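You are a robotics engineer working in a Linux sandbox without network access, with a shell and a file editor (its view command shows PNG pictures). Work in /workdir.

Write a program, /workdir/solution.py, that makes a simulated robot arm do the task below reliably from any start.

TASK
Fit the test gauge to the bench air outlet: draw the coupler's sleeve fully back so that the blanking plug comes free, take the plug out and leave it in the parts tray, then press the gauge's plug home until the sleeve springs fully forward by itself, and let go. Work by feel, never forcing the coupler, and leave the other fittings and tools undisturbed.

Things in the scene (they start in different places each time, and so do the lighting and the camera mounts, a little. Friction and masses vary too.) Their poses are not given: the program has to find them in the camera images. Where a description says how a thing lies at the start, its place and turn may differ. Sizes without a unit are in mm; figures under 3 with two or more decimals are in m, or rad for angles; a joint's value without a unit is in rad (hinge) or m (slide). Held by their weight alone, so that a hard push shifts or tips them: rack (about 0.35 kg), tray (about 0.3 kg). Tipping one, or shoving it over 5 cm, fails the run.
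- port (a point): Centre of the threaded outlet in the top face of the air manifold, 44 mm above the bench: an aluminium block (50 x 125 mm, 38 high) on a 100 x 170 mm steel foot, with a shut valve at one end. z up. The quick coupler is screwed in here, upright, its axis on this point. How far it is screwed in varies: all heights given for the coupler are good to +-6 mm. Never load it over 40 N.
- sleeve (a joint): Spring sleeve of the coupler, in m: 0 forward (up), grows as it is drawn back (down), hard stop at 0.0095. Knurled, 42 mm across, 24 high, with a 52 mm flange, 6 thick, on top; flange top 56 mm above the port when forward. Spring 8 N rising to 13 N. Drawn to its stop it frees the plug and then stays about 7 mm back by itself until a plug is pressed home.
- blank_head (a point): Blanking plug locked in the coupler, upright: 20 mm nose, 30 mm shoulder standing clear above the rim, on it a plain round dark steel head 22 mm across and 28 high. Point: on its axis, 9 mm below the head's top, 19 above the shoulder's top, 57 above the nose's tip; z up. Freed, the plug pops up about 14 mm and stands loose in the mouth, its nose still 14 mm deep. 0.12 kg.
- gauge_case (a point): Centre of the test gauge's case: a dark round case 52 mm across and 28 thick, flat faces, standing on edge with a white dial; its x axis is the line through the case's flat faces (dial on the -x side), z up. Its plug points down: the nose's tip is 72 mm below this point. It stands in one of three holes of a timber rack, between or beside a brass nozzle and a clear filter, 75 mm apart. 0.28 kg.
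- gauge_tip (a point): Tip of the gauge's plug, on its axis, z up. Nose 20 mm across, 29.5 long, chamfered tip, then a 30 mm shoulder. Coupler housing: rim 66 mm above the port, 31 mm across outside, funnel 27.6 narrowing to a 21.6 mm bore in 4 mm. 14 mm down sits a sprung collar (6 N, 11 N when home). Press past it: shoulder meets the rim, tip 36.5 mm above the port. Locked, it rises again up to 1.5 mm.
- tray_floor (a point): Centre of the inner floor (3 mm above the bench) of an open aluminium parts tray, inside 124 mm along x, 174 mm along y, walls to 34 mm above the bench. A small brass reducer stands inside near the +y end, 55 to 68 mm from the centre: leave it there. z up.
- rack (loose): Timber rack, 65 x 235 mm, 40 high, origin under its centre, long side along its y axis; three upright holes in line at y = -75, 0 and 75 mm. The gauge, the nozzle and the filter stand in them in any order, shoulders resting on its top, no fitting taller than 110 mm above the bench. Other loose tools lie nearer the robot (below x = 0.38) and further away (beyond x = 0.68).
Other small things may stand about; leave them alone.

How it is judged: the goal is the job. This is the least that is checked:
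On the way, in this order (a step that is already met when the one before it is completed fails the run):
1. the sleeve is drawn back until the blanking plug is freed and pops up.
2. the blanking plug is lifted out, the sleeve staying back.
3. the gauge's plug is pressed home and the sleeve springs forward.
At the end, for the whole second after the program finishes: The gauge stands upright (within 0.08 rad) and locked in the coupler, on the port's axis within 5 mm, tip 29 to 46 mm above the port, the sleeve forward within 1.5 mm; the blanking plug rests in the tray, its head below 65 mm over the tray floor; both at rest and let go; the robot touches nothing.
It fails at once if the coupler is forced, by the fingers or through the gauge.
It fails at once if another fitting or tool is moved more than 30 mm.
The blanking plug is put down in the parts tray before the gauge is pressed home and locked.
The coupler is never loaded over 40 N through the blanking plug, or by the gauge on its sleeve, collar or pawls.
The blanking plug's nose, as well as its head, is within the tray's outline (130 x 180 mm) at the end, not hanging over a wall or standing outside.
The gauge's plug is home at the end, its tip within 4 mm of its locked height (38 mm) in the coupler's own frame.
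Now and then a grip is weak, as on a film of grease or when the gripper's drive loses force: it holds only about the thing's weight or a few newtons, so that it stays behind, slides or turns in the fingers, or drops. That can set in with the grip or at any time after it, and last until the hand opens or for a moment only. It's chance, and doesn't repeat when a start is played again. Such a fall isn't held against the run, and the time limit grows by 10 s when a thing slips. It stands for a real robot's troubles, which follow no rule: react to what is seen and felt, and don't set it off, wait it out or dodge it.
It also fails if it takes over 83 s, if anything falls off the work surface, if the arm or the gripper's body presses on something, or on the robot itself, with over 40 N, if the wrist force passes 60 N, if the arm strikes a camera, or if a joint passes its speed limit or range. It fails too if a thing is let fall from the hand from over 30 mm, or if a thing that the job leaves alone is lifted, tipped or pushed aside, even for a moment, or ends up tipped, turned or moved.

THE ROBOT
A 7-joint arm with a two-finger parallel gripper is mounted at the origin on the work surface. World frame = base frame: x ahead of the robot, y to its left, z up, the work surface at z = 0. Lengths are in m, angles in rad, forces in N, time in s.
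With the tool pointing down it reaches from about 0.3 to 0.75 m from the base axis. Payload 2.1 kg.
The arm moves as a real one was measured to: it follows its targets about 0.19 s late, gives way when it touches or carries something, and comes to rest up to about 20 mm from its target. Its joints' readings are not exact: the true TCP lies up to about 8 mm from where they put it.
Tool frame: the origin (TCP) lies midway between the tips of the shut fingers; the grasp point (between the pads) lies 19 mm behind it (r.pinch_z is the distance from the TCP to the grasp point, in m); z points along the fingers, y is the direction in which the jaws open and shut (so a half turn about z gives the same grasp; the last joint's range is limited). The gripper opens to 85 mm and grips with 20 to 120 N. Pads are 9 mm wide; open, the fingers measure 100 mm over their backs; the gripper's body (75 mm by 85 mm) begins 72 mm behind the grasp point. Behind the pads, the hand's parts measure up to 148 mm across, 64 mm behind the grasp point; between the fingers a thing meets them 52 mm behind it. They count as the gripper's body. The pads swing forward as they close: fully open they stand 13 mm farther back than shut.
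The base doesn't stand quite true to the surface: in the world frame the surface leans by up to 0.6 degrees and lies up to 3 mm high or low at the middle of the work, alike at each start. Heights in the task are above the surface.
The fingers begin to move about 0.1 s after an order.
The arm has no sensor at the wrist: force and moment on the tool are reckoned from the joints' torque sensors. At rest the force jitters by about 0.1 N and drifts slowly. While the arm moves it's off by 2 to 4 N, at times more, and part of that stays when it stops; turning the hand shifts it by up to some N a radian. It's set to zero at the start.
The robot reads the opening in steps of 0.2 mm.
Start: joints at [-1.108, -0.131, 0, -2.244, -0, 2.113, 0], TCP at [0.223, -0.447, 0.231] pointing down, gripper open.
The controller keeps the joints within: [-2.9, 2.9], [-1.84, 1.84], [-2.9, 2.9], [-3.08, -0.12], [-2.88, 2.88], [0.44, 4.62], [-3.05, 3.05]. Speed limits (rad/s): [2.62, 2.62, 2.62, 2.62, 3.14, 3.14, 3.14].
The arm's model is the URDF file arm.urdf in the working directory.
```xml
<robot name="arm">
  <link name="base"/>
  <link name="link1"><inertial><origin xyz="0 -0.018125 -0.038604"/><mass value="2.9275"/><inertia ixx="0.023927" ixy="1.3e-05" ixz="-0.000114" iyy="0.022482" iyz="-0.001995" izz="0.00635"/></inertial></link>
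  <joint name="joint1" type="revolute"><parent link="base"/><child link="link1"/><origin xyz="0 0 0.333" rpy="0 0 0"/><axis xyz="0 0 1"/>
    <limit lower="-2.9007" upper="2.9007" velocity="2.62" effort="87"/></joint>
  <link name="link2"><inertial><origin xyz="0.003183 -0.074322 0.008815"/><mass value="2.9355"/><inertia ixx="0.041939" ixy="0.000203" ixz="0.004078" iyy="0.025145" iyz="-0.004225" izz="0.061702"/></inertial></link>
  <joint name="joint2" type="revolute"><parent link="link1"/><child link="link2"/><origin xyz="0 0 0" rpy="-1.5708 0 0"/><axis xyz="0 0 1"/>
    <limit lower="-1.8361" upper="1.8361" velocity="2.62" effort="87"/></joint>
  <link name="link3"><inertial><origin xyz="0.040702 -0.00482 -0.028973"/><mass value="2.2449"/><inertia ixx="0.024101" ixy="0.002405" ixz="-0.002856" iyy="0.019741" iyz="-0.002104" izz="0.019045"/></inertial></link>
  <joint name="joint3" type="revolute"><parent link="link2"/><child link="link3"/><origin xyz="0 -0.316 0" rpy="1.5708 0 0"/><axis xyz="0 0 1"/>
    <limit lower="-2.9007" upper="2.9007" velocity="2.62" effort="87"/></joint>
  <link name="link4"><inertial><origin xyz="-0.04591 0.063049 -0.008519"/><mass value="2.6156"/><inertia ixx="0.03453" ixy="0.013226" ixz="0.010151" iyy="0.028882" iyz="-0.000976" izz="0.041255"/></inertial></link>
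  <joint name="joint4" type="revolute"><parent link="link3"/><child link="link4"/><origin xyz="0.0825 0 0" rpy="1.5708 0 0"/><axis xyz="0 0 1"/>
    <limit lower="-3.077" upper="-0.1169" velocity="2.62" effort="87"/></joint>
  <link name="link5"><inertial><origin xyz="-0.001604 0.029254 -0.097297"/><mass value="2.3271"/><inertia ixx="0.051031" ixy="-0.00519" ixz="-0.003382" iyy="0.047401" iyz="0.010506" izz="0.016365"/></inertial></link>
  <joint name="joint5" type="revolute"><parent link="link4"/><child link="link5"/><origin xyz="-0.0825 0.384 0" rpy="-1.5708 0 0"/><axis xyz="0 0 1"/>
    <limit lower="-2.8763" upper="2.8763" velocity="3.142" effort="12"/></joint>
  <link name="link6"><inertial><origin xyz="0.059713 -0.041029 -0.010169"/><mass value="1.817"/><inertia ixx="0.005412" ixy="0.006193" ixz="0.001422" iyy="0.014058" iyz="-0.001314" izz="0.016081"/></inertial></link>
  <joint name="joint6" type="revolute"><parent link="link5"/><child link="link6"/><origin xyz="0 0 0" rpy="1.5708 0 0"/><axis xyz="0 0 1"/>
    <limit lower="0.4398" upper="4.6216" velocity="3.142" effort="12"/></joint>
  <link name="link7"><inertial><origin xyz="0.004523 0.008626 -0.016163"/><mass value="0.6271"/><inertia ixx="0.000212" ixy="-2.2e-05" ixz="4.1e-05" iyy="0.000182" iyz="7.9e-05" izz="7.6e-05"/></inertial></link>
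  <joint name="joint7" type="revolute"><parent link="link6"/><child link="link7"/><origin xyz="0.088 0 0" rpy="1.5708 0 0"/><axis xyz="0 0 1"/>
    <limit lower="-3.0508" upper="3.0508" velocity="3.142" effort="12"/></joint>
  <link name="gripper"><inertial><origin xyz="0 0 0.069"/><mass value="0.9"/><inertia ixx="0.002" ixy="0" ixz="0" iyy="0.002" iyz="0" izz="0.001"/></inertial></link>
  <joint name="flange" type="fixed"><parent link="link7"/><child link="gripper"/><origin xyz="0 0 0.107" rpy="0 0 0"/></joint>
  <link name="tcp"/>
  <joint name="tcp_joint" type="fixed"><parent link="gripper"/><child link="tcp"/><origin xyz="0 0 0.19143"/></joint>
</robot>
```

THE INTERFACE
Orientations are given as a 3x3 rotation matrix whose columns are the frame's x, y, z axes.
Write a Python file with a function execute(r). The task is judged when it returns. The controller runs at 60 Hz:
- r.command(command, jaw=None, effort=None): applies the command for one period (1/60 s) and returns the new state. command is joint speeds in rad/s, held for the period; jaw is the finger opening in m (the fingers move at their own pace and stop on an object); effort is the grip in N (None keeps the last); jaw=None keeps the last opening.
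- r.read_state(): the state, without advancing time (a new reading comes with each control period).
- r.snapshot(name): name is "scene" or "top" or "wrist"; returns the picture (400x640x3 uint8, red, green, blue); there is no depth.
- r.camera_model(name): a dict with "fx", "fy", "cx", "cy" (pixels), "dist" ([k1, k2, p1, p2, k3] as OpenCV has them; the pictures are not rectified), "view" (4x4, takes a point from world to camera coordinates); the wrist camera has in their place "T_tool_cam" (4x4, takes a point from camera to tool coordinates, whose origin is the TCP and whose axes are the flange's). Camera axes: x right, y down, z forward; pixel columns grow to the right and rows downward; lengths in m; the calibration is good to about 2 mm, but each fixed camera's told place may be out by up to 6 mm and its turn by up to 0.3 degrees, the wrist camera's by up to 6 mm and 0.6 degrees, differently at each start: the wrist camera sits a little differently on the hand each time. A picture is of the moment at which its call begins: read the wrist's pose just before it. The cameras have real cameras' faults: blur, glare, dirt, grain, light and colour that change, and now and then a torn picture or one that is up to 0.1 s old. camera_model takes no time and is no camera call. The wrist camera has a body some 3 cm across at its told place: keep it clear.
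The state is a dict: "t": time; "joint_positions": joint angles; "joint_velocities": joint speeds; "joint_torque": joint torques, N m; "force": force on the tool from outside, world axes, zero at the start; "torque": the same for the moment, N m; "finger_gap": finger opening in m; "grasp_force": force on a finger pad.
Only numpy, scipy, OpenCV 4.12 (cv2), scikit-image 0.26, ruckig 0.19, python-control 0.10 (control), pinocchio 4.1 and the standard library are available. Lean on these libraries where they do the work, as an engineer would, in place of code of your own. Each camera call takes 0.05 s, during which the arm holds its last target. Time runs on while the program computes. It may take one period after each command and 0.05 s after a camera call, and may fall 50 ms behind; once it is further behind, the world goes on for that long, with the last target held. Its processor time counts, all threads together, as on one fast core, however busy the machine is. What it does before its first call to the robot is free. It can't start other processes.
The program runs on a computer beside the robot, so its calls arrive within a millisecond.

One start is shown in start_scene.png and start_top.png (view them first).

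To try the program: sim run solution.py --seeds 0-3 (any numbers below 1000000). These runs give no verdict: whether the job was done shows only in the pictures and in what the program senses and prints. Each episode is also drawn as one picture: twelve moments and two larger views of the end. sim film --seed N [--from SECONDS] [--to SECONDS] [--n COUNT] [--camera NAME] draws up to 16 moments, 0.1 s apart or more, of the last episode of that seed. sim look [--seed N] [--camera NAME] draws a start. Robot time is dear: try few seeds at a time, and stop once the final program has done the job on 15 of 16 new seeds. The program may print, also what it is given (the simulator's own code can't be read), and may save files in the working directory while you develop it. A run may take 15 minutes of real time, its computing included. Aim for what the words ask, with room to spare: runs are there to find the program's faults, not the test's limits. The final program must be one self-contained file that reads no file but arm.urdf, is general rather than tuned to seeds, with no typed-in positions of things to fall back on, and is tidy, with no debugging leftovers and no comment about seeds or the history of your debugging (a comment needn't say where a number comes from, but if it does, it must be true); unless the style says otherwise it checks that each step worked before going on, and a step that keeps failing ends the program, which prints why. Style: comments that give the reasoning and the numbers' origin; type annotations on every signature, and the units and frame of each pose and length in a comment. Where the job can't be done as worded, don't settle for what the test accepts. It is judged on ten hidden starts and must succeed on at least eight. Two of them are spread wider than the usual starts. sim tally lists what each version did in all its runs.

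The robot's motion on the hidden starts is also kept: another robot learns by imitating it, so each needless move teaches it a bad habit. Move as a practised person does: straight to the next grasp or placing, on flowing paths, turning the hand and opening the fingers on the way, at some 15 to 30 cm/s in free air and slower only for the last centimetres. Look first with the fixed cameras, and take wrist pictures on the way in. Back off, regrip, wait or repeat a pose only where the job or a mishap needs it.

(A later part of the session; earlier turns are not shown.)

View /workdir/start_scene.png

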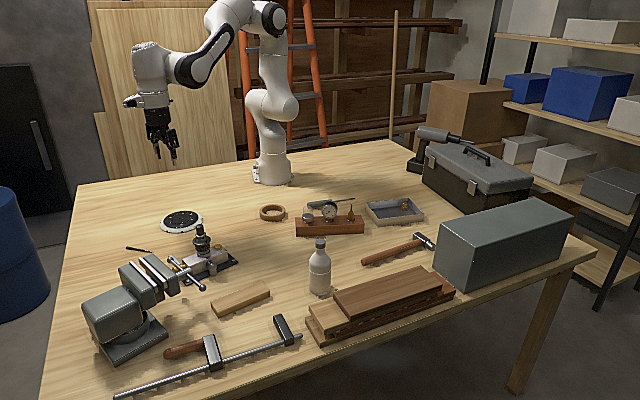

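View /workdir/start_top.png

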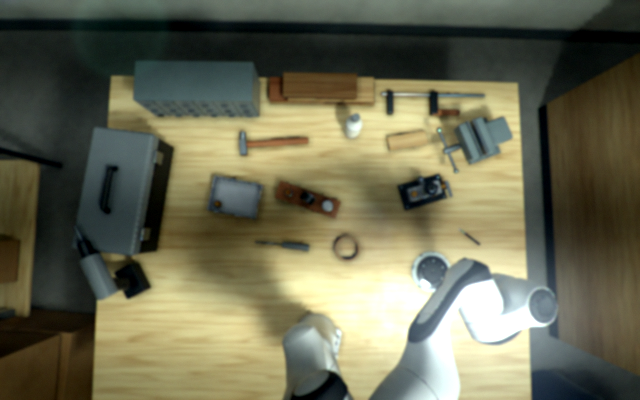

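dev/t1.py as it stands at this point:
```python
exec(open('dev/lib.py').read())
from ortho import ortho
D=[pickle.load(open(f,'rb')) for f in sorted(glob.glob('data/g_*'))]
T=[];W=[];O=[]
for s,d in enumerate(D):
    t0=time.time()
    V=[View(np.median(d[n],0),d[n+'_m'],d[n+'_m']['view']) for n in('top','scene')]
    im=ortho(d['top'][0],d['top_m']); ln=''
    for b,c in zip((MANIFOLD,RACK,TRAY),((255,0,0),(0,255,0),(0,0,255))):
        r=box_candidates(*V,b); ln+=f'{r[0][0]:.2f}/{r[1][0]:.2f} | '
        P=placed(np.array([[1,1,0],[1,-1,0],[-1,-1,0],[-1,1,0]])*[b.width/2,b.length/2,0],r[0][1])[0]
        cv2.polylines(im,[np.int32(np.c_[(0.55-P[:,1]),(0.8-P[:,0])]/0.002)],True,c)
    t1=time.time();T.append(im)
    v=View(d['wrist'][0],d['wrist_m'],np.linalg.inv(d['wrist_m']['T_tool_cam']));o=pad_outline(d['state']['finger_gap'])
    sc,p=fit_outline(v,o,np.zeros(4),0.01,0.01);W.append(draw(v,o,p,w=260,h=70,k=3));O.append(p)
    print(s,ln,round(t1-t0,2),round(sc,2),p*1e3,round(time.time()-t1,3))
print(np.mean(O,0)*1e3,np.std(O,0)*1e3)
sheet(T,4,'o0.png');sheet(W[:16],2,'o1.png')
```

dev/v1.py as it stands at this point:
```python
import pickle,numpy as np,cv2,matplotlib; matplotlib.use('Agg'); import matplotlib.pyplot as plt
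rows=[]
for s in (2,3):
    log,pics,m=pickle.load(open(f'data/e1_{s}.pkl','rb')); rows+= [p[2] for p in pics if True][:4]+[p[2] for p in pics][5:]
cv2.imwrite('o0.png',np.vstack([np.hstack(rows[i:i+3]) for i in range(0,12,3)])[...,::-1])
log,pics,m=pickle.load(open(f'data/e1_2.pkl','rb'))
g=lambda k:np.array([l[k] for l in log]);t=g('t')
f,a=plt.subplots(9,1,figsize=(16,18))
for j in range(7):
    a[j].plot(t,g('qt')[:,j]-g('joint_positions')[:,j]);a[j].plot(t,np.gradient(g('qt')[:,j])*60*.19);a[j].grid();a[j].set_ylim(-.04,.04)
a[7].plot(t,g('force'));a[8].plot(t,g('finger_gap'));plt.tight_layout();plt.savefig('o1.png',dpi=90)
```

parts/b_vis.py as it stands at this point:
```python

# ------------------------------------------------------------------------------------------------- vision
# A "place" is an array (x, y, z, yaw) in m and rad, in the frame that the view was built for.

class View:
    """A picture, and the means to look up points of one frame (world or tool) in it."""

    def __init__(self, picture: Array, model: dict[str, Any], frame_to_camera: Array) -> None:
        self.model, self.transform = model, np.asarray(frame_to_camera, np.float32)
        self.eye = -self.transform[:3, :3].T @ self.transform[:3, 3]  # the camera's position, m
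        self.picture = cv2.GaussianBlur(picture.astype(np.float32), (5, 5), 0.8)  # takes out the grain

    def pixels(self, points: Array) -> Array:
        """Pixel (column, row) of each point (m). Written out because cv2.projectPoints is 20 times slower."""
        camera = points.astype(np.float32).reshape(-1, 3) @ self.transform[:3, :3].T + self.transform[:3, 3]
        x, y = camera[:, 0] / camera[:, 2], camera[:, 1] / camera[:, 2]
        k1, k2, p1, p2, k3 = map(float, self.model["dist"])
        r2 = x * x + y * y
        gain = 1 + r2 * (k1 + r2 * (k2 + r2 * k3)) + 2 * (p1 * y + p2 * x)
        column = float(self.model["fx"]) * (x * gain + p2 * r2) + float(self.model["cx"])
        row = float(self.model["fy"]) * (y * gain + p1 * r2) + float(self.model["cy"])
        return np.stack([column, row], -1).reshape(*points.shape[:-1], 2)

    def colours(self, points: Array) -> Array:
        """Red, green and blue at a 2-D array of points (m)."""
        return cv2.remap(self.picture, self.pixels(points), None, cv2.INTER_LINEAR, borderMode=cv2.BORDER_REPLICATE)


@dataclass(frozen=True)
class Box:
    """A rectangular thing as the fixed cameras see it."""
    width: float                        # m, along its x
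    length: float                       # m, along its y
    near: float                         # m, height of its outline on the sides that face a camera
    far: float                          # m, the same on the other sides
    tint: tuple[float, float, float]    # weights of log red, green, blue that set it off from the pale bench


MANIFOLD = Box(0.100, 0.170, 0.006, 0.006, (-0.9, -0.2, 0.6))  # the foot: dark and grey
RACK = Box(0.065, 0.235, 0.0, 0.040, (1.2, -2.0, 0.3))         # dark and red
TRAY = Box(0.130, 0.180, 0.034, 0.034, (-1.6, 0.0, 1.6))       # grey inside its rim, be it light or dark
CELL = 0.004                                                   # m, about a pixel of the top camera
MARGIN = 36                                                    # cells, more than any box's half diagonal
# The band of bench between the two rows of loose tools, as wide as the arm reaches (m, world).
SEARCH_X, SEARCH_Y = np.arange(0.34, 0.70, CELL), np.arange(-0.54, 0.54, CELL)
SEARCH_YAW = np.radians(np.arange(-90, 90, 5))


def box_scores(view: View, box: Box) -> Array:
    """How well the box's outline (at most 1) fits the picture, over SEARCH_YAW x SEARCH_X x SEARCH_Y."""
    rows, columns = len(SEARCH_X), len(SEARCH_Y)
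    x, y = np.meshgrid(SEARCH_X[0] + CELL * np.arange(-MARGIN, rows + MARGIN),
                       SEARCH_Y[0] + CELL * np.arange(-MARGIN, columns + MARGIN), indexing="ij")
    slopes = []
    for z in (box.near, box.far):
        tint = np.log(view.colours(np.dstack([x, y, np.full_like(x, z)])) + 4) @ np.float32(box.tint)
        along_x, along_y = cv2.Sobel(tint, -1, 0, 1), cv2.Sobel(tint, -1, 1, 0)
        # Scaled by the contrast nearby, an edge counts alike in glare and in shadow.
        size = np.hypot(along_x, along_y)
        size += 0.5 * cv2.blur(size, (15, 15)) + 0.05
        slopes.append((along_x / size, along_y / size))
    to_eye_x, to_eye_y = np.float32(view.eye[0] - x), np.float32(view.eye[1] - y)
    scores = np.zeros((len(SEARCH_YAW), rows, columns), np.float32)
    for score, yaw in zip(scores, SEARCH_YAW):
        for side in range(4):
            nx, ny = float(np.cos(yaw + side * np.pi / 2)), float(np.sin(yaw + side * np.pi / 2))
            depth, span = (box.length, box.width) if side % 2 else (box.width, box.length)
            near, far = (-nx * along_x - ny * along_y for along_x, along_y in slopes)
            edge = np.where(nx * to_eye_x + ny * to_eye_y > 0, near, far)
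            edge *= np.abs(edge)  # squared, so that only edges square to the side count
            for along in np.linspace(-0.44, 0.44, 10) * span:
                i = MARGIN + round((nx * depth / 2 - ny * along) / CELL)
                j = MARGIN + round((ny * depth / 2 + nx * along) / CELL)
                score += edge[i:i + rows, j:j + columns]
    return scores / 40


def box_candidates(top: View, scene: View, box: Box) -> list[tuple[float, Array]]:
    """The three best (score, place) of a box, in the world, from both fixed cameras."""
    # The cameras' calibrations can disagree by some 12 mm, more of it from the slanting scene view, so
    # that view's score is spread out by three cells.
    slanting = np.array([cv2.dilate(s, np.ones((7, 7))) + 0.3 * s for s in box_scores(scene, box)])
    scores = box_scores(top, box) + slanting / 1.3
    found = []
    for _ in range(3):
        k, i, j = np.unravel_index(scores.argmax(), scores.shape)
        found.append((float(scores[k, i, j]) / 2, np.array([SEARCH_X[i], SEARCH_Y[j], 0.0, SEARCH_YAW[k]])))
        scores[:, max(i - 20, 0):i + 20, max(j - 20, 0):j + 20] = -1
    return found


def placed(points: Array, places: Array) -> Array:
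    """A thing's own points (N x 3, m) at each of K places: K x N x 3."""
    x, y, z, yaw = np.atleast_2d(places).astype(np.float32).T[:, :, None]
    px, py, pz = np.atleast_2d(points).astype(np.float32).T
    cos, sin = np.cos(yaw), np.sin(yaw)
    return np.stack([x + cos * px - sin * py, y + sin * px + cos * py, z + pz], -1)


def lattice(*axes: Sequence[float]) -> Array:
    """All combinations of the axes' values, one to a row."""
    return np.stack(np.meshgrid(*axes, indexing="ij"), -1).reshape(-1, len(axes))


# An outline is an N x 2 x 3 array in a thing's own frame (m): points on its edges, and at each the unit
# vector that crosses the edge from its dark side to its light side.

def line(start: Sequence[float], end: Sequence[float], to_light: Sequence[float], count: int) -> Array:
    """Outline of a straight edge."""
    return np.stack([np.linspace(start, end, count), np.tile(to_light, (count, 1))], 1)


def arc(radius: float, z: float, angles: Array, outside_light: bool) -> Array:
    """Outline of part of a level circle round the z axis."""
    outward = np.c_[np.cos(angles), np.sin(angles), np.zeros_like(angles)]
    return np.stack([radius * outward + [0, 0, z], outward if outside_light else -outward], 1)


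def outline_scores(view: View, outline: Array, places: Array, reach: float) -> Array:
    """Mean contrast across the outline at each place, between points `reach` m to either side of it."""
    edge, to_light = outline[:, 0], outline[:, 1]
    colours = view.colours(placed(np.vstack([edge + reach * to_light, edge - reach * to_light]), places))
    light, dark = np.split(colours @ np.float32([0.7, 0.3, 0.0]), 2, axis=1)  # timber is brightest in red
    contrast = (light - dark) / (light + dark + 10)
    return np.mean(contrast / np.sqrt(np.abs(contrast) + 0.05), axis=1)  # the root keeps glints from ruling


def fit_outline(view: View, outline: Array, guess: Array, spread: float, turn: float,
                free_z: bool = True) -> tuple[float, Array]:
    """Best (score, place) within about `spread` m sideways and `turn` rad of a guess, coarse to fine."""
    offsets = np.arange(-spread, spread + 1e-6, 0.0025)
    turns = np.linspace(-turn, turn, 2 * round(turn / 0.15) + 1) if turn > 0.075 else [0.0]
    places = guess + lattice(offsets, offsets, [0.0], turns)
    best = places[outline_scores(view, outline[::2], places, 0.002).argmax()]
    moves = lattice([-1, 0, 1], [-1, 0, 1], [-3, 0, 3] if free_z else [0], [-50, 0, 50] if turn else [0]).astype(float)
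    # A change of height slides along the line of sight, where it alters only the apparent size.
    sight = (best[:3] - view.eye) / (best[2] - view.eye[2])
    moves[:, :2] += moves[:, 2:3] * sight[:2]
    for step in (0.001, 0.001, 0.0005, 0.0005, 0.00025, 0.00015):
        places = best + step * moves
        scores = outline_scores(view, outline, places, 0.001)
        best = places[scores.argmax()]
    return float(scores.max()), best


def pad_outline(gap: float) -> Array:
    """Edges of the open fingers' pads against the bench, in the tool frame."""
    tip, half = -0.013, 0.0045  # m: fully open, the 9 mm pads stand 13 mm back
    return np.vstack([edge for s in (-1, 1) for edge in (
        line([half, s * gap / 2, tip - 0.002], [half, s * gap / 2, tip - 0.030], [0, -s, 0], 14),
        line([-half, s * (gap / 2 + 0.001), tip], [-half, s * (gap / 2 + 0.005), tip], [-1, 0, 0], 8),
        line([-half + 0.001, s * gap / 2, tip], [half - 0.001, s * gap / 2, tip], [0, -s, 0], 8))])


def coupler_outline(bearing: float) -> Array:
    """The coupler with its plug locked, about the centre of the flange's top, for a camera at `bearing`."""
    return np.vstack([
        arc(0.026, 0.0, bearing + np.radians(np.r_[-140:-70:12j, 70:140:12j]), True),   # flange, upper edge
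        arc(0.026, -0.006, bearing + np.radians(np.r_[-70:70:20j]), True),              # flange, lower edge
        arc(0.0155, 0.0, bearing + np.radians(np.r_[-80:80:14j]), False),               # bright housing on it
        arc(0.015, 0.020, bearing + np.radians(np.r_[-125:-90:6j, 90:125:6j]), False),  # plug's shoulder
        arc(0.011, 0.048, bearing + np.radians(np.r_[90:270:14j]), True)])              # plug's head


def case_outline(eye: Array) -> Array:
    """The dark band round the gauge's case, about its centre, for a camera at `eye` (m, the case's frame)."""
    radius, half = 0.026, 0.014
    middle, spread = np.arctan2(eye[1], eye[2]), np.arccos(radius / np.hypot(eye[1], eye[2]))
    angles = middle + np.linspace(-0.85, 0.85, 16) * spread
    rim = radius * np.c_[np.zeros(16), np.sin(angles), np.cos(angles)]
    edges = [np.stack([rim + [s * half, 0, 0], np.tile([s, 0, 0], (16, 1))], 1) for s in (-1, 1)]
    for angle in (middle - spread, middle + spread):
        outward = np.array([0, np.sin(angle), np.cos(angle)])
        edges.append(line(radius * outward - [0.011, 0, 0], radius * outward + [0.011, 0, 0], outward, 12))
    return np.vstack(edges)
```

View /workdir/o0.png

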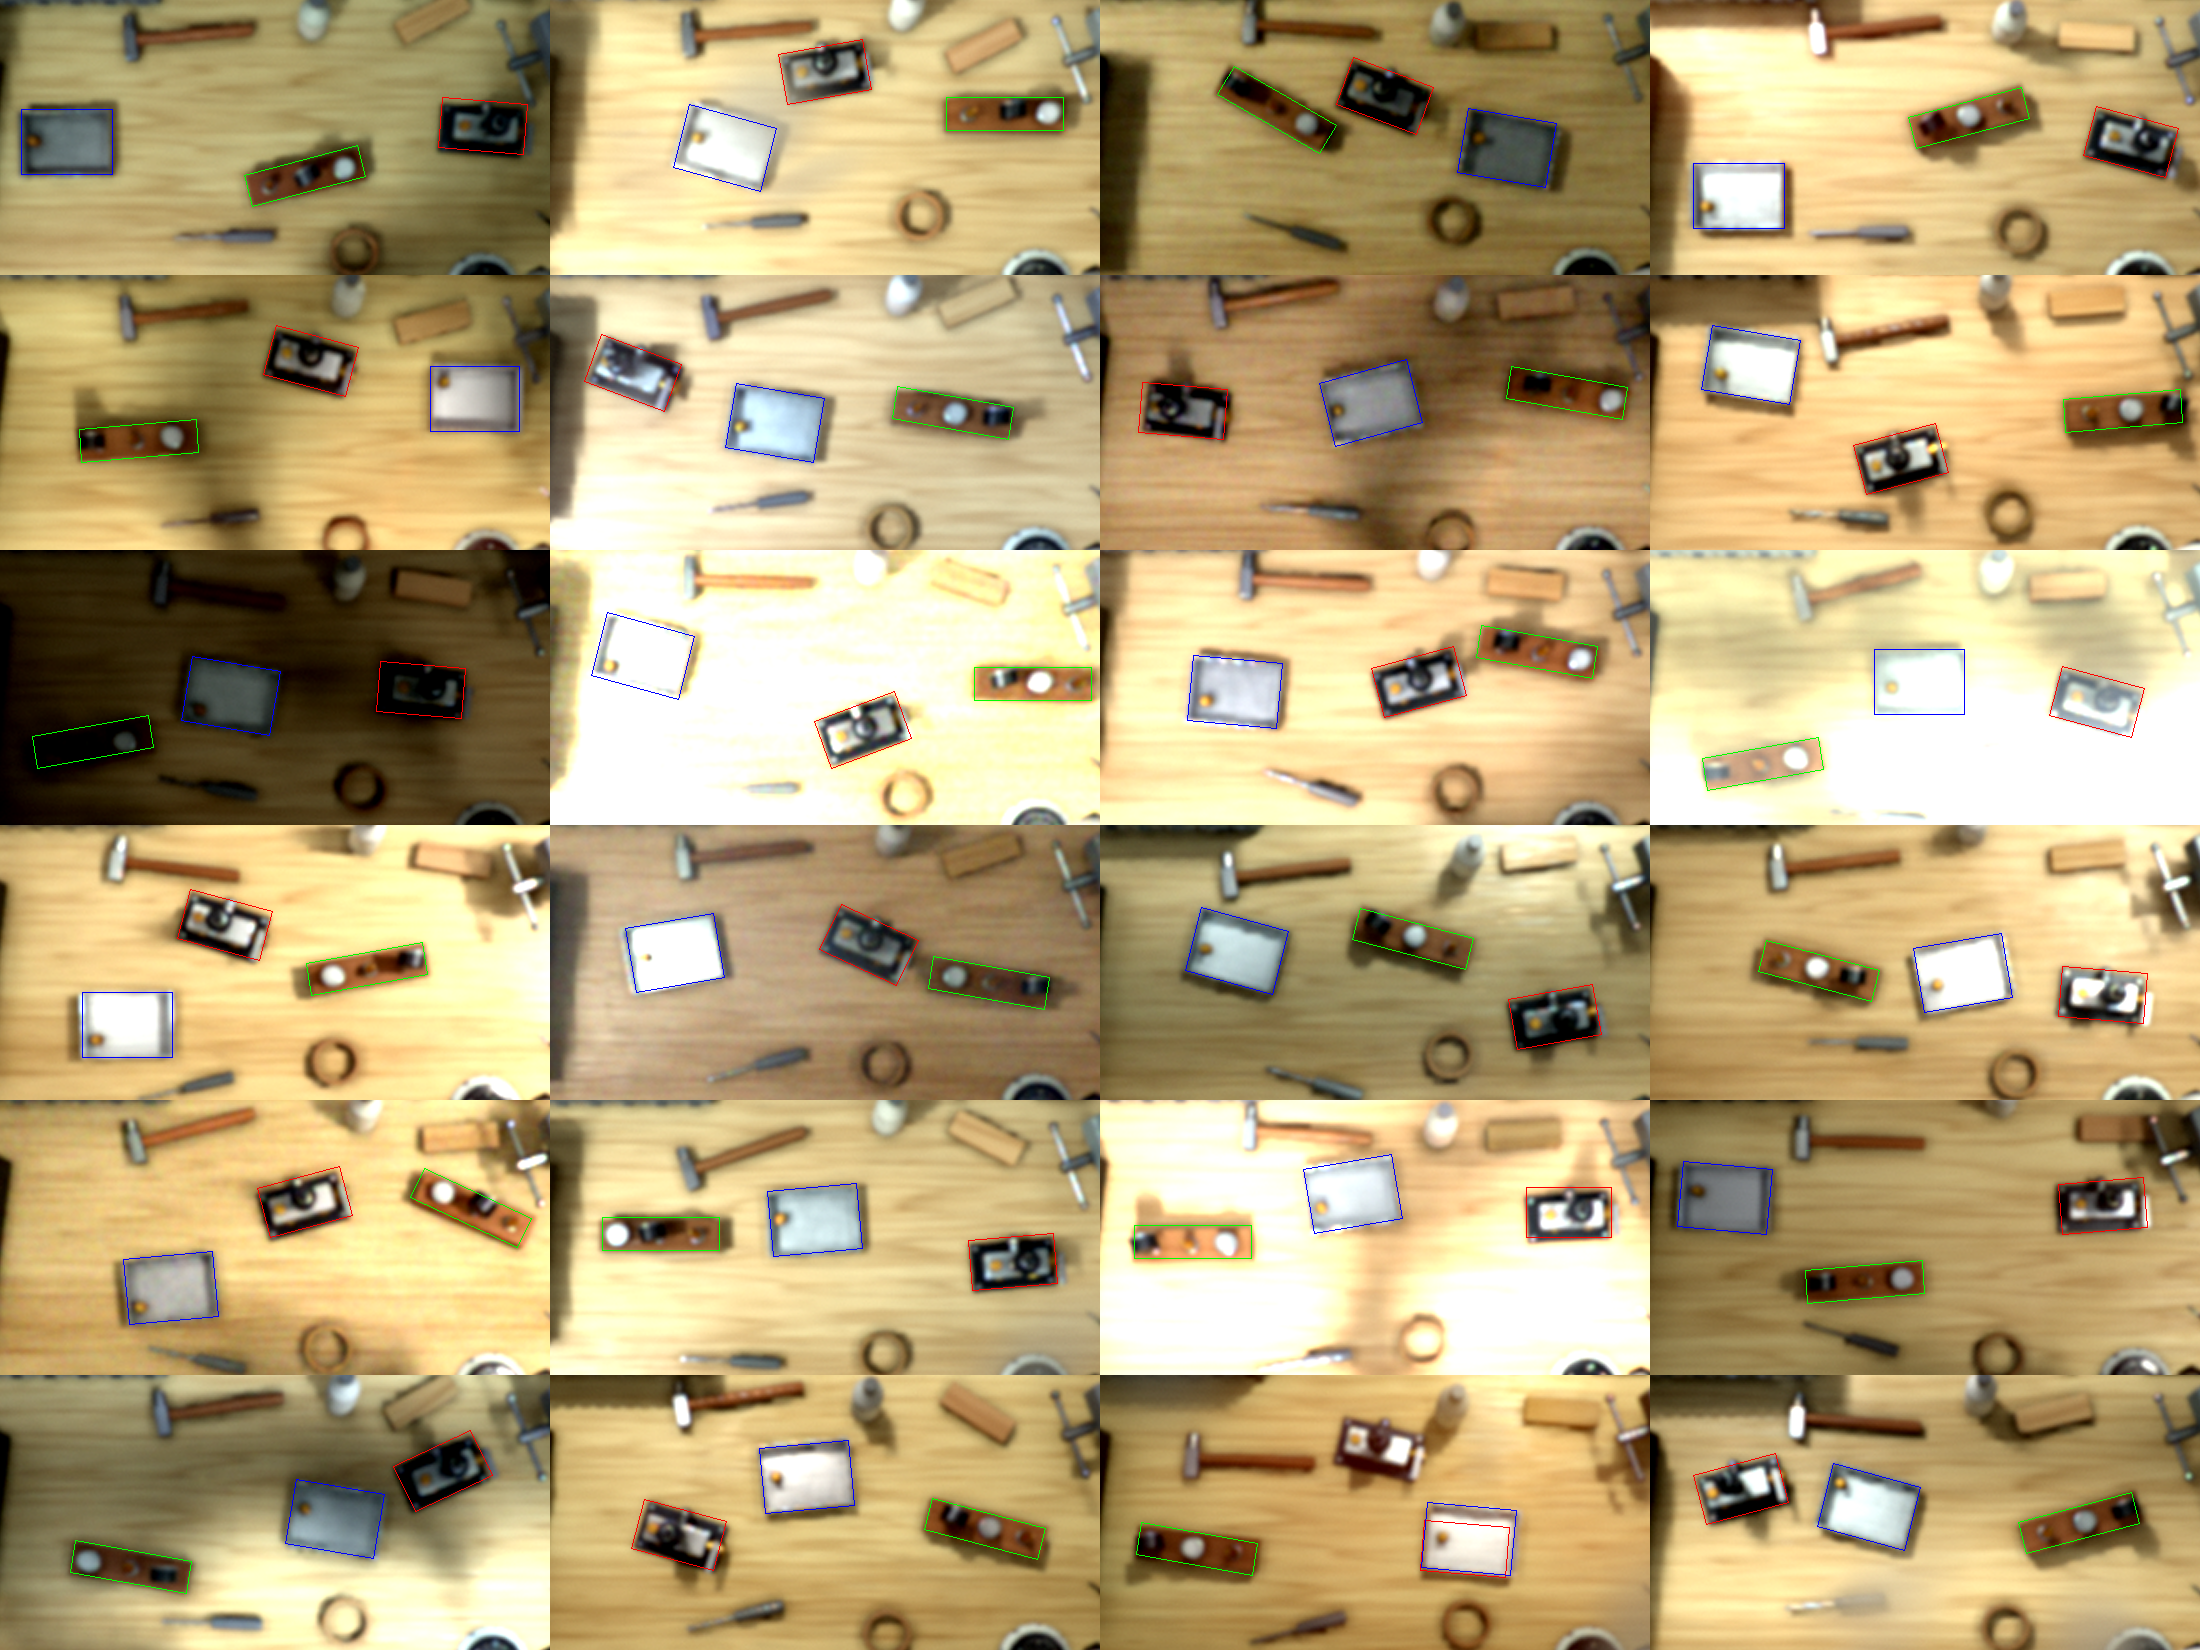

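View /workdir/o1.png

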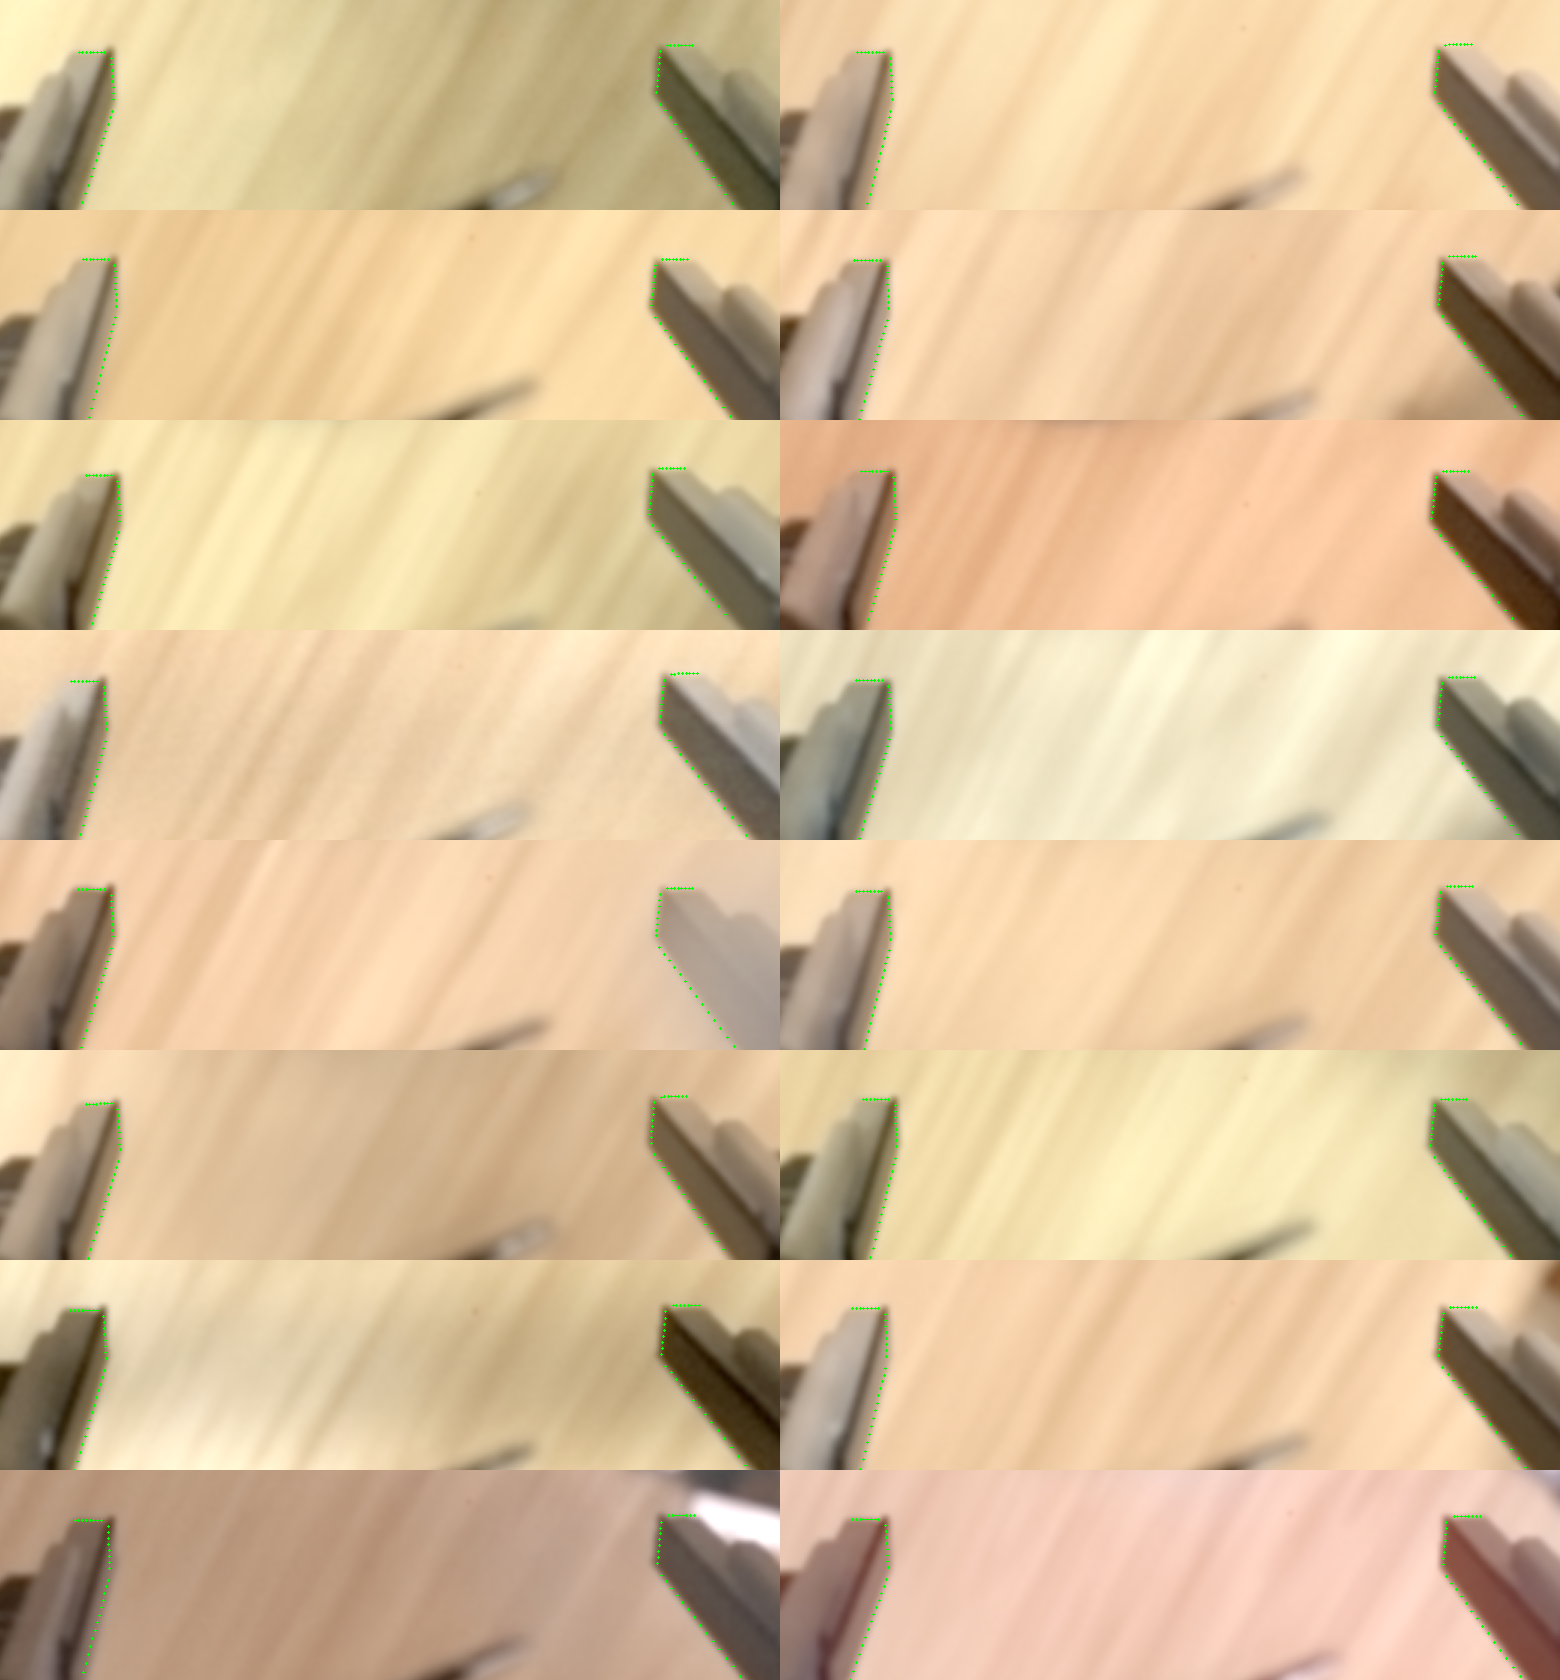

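```bash
cd /workdir; cat > dev/t2.py <<'E'
exec(open('dev/lib.py').read())
W=[]
for s,man,ga,th in ((2,(.604,-.016),(.612,.264),-.45),(3,(.52,-.412),(.549,-.012),.26)):
    log,pics,m=pickle.load(open(f'data/e1_{s}.pkl','rb'));Tc=m['T_tool_cam']
    for i,(st,T,im) in enumerate(pics):
        g=st['finger_gap']
        if g<.01: continue
        o=pad_outline(g);v=View(im,m,np.linalg.inv(Tc));sc,p=fit_outline(v,o,np.array([0,0,{85:-.004,60:.003,40:.007}[round(g*200)*5],0]),.01,.01);print(s,g,sc,p*1e3)
        if i==0:p0=p
    C=np.eye(4);C[:3,:3]=pin.rpy.rpyToMatrix(0,0,p0[3]);C[:3,3]=p0[:3];Tc=np.linalg.inv(C)@Tc
    for i in (1,2,5,6):
        st,T,im=pics[i];v=View(im,m,np.linalg.inv(T@Tc));t=time.time()
        if i<5: p=np.array([*man,.1,0]);o=coupler_outline(np.arctan2(*(v.eye-p[:3])[1::-1]));sc,p=fit_outline(v,o,p,.025,0)
        else:
            p=np.array([*ga,.0825,th]);o=case_outline(pin.rpy.rpyToMatrix(0,0,-th)@(v.eye-p[:3]));sc,p=fit_outline(v,o,p,.02,.45)
            o=case_outline(pin.rpy.rpyToMatrix(0,0,-p[3])@(v.eye-p[:3]));sc,p=fit_outline(v,o,p,.0025,.05)
        print(sc,p*1e3,time.time()-t);W.append(draw(v,o,p))
sheet(W,4,'o0.png')
D=[pickle.load(open(f,'rb')) for f in sorted(glob.glob('data/g_*'))]
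for s,d in enumerate(D):
    V=[View(np.median(d[n],0),d[n+'_m'],d[n+'_m']['view']) for n in('top','scene')];ln=''
    for tint in ((-.9,-.2,.6),(-1,0,0),(-.4,-.6,0),(-.5,-.5,.4)):
        r=box_candidates(*V,Box(.1,.17,.006,.006,tint));ln+=f'{r[0][0]:.2f}/{r[1][0]:.2f}/{r[2][0]:.2f} {r[0][1][1]:5.2f} | '
    print(s,ln)
E
python dev/t2.py
```

View /workdir/o0.png

```text
2 0.085481 0.4608677625656128 [ 4.47 -1.73 -2.2   0.  ]
2 0.085481 0.4298231899738312 [ 4.52 -1.79 -1.75  0.  ]
2 0.039919 0.36762845516204834 [  6.59  -2.27   9.25 -67.5 ]
2 0.039919 0.3762533962726593 [  6.54  -2.22   8.8  -75.  ]
2 0.085063 0.30828407406806946 [  5.56  -1.02 -12.7  -37.5 ]
2 0.059983 0.40784305334091187 [  5.22  -1.31   2.7  -50.  ]
0.26270660758018494 [604.61 -28.58  89.8    0.  ] 0.009139537811279297
0.32781168818473816 [603.85 -27.07  89.8    0.  ] 0.009102106094360352
0.2347264438867569 [ 618.18  252.38   62.55 -577.5 ] 0.02413630485534668
0.30303552746772766 [ 617.41  252.94   65.85 -582.5 ] 0.023179054260253906
3 0.085481 0.49229586124420166 [-0.39 -0.98 -5.5  -5.  ]
3 0.085481 0.38604873418807983 [  0.98   0.65  -9.7  -82.5 ]
3 0.039919 0.41386017203330994 [  1.47  -1.31   6.7  -70.  ]
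3 0.039919 0.4243330657482147 [  1.85  -1.17   4.3  -95.  ]
3 0.085063 0.4607539176940918 [  0.02  -0.78  -5.95 -17.5 ]
3 0.059983 0.4383150339126587 [  0.49   0.21  -2.7  -95.  ]
0.35180482268333435 [ 509.49 -423.52   89.8     0.  ] 0.00858616828918457
0.42343294620513916 [ 510.44 -422.78   89.8     0.  ] 0.009285211563110352
0.3691420555114746 [543.05 -23.36  62.1  552.5 ] 0.02426767349243164
0.41664406657218933 [544.63 -22.67  62.1  552.5 ] 0.02227950096130371
0 0.31/0.26/0.25 -0.42 | 0.34/0.32/0.28 -0.42 | 0.34/0.31/0.28 -0.42 | 0.32/0.31/0.25 -0.42 | 
1 0.38/0.22/0.21  0.00 | 0.39/0.31/0.25  0.00 | 0.38/0.30/0.26  0.00 | 0.38/0.28/0.23  0.00 | 
2 0.37/0.32/0.18 -0.02 | 0.40/0.35/0.26 -0.02 | 0.39/0.34/0.28 -0.02 | 0.39/0.33/0.22 -0.02 | 
3 0.36/0.27/0.25 -0.41 | 0.39/0.32/0.30 -0.42 | 0.38/0.32/0.29 -0.42 | 0.38/0.31/0.31 -0.42 | 
4 0.41/0.26/0.20 -0.07 | 0.42/0.29/0.28 -0.07 | 0.41/0.30/0.29 -0.07 | 0.41/0.28/0.22 -0.07 | 
5 0.34/0.30/0.25  0.38 | 0.36/0.32/0.30  0.38 | 0.35/0.32/0.30  0.38 | 0.34/0.30/0.30  0.38 | 
6 0.37/0.24/0.24  0.38 | 0.42/0.32/0.27  0.38 | 0.43/0.32/0.26  0.38 | 0.40/0.26/0.24  0.38 | 
7 0.41/0.34/0.25  0.05 | 0.42/0.33/0.32  0.05 | 0.42/0.34/0.29  0.05 | 0.41/0.33/0.31  0.05 | 
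8 0.39/0.31/0.25 -0.29 | 0.44/0.28/0.26 -0.30 | 0.41/0.29/0.29 -0.30 | 0.40/0.29/0.28 -0.30 | 
9 0.35/0.22/0.22 -0.08 | 0.41/0.27/0.24 -0.08 | 0.42/0.29/0.26 -0.08 | 0.39/0.24/0.22 -0.08 | 
10 0.39/0.27/0.22 -0.09 | 0.40/0.29/0.27 -0.08 | 0.40/0.29/0.28 -0.08 | 0.39/0.27/0.24 -0.08 | 
11 0.45/0.29/0.21 -0.34 | 0.46/0.29/0.29 -0.34 | 0.46/0.31/0.29 -0.34 | 0.45/0.27/0.26 -0.34 | 
12 0.42/0.27/0.23  0.10 | 0.37/0.29/0.28  0.10 | 0.35/0.31/0.26  0.10 | 0.40/0.26/0.26  0.10 | 
13 0.43/0.29/0.22 -0.09 | 0.40/0.29/0.26 -0.08 | 0.39/0.29/0.26 -0.08 | 0.40/0.26/0.26 -0.09 | 
14 0.38/0.31/0.27 -0.36 | 0.42/0.32/0.30 -0.36 | 0.42/0.31/0.30 -0.36 | 0.40/0.32/0.27 -0.36 | 
15 0.42/0.32/0.31 -0.36 | 0.40/0.32/0.31 -0.36 | 0.38/0.32/0.30 -0.36 | 0.40/0.31/0.30 -0.36 | 
16 0.38/0.28/0.25 -0.06 | 0.38/0.29/0.27 -0.06 | 0.38/0.29/0.27 -0.05 | 0.38/0.28/0.24 -0.06 | 
17 0.29/0.25/0.24 -0.38 | 0.34/0.29/0.28 -0.38 | 0.34/0.29/0.28 -0.38 | 0.31/0.28/0.25 -0.38 | 
18 0.33/0.27/0.18 -0.39 | 0.35/0.24/0.24 -0.39 | 0.34/0.31/0.25 -0.39 | 0.34/0.22/0.21 -0.39 | 
19 0.45/0.26/0.25 -0.36 | 0.45/0.28/0.25 -0.35 | 0.44/0.28/0.26 -0.35 | 0.45/0.24/0.24 -0.35 | 
20 0.34/0.31/0.22 -0.34 | 0.40/0.29/0.27 -0.34 | 0.40/0.27/0.26 -0.34 | 0.37/0.29/0.26 -0.34 | 
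21 0.48/0.31/0.31  0.29 | 0.45/0.34/0.31  0.29 | 0.45/0.34/0.31  0.29 | 0.47/0.31/0.31  0.29 | 
22 0.37/0.37/0.17 -0.18 | 0.39/0.35/0.35  0.00 | 0.37/0.35/0.33  0.00 | 0.39/0.34/0.33 -0.00 | 
23 0.41/0.30/0.26  0.37 | 0.38/0.32/0.30  0.36 | 0.37/0.31/0.31  0.36 | 0.40/0.31/0.28  0.37 |
```

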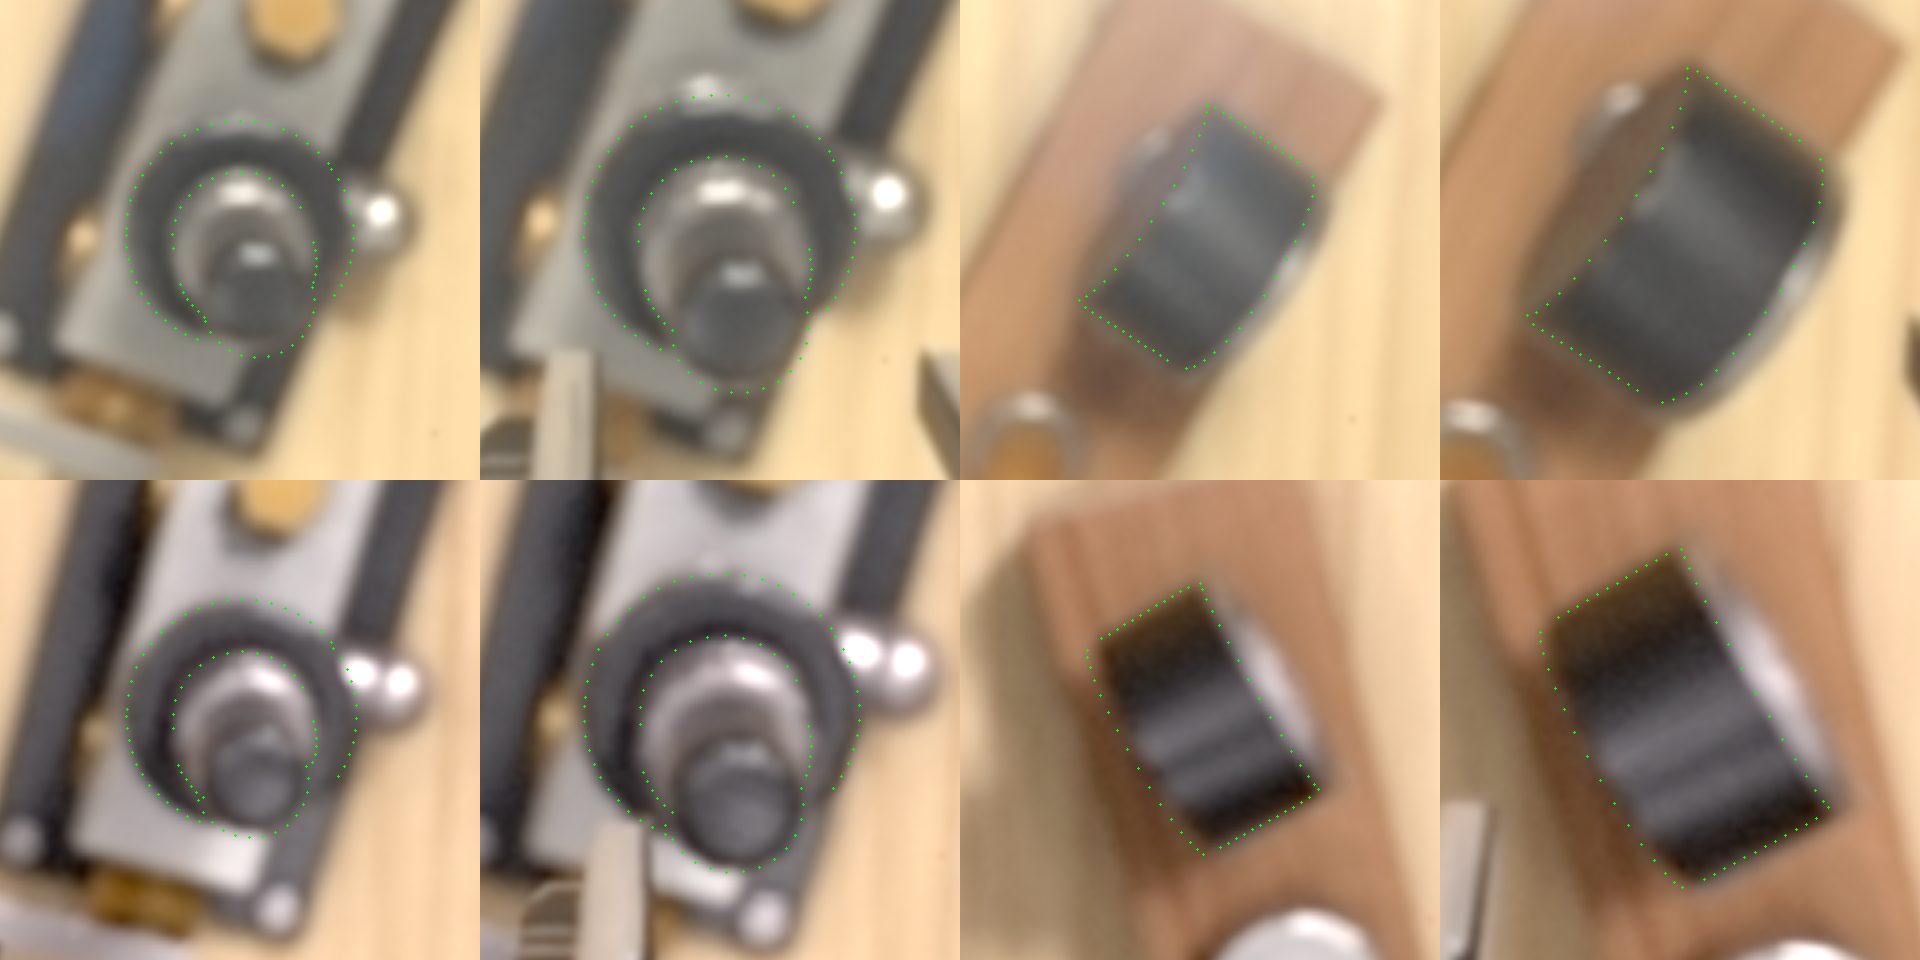

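```bash
cd /workdir; python - <<'E'
s=open('parts/b_vis.py').read()
s=s.replace("""    contrast = (light - dark) / (light + dark + 10)
""","""    light, dark = light**GAM, dark**GAM
    contrast = (light - dark) / (light.mean() + dark.mean() + 1)
""")
open('parts/b_vis.py','w').write(s)
s=open('dev/t2.py').read()
s=s[:s.index("D=[pickle")].replace("W=[]","W=[];GAM=float(sys.argv[1])").replace("if g<.01: continue","if i: continue")
s=s.replace("        print(sc,p*1e3,time","""        if i<5:
            of=np.vstack([e for q in(-1,1) for e in (line([q*.05,-.02,0],[q*.05,.075,0],[q,0,0],20),line([-.04,.085,0],[.04,.085,0],[0,1,0],10))]+[line([.025,-.085,0],[.045,-.085,0],[0,-1,0],10)])
            f=fit_outline(v,of,np.array([p[0],p[1],.006,-.3]),.01,.15);f=fit_outline(v,of,f[1],.0025,.01);print('  foot',f[0],f[1]*1e3)
            sc,p=fit_outline(v,o,p,.0025,0)
        print(sc,p*1e3,time""")
open('dev/t2.py','w').write(s)
E
python dev/t2.py 1; echo; python dev/t2.py 2.2
```

View /workdir/o0.png

```text
2 0.085481 0.46529385447502136 [ 4.83 -1.85 -1.3   0.  ]
  foot 0.31953802704811096 [ 602.62  -25.02    5.25 -350.  ]
0.2820553481578827 [604.91 -30.05  89.2    0.  ] 0.027867555618286133
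  foot 0.33519935607910156 [ 602.81  -24.04    5.1  -350.  ]
0.35007819533348083 [604.03 -27.81  87.55   0.  ] 0.0283510684967041
0.23216894268989563 [ 621.04  251.44   66.   -687.5 ] 0.018208980560302734
0.28045859932899475 [ 620.68  252.13   70.5  -562.5 ] 0.017603635787963867
3 0.085481 0.49281102418899536 [-0.07 -1.01 -4.75 -7.5 ]
  foot 0.3106325566768646 [ 505.73 -421.54    8.55 -270.  ]
0.3712676465511322 [ 509.44 -423.24   90.85    0.  ] 0.01755809783935547
  foot 0.3200434744358063 [ 507.04 -420.64    7.8  -262.5 ]
0.43914204835891724 [ 510.34 -422.2    92.05    0.  ] 0.01749253273010254
0.39163845777511597 [543.69 -22.98  62.85 552.5 ] 0.01573014259338379
0.4248904585838318 [544.79 -20.77  68.1  567.5 ] 0.014542102813720703

2 0.085481 0.6622381806373596 [ 5.   -1.93 -0.7   7.5 ]
  foot 0.44500836730003357 [ 601.99  -23.79   13.05 -345.  ]
0.42434337735176086 [604.82 -28.54  96.25   0.  ] 0.024750709533691406
  foot 0.4543271064758301 [ 602.43  -22.39   12.45 -337.5 ]
0.5048118233680725 [603.87 -26.83  91.6    0.  ] 0.027654170989990234
0.34007877111434937 [ 621.68  252.07   70.35 -562.5 ] 0.05675554275512695
0.39741626381874084 [ 620.29  253.85   74.7  -600.  ] 0.021645545959472656
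3 0.085481 0.6932361721992493 [ 0.19 -1.05 -3.55 -7.5 ]
  foot 0.42411506175994873 [ 505.36 -419.72   18.45 -267.5 ]
0.501642644405365 [ 508.94 -422.06   96.1     0.  ] 0.026046276092529297
  foot 0.4565587341785431 [ 506.69 -419.44   14.25 -262.5 ]
0.5735856294631958 [ 510.14 -421.01   96.7     0.  ] 0.02871537208557129
0.499637633562088 [543.84 -18.92  77.25 560.  ] 0.021439552307128906
0.5506834983825684 [544.63 -17.76  76.95 572.5 ] 0.018545150756835938
```

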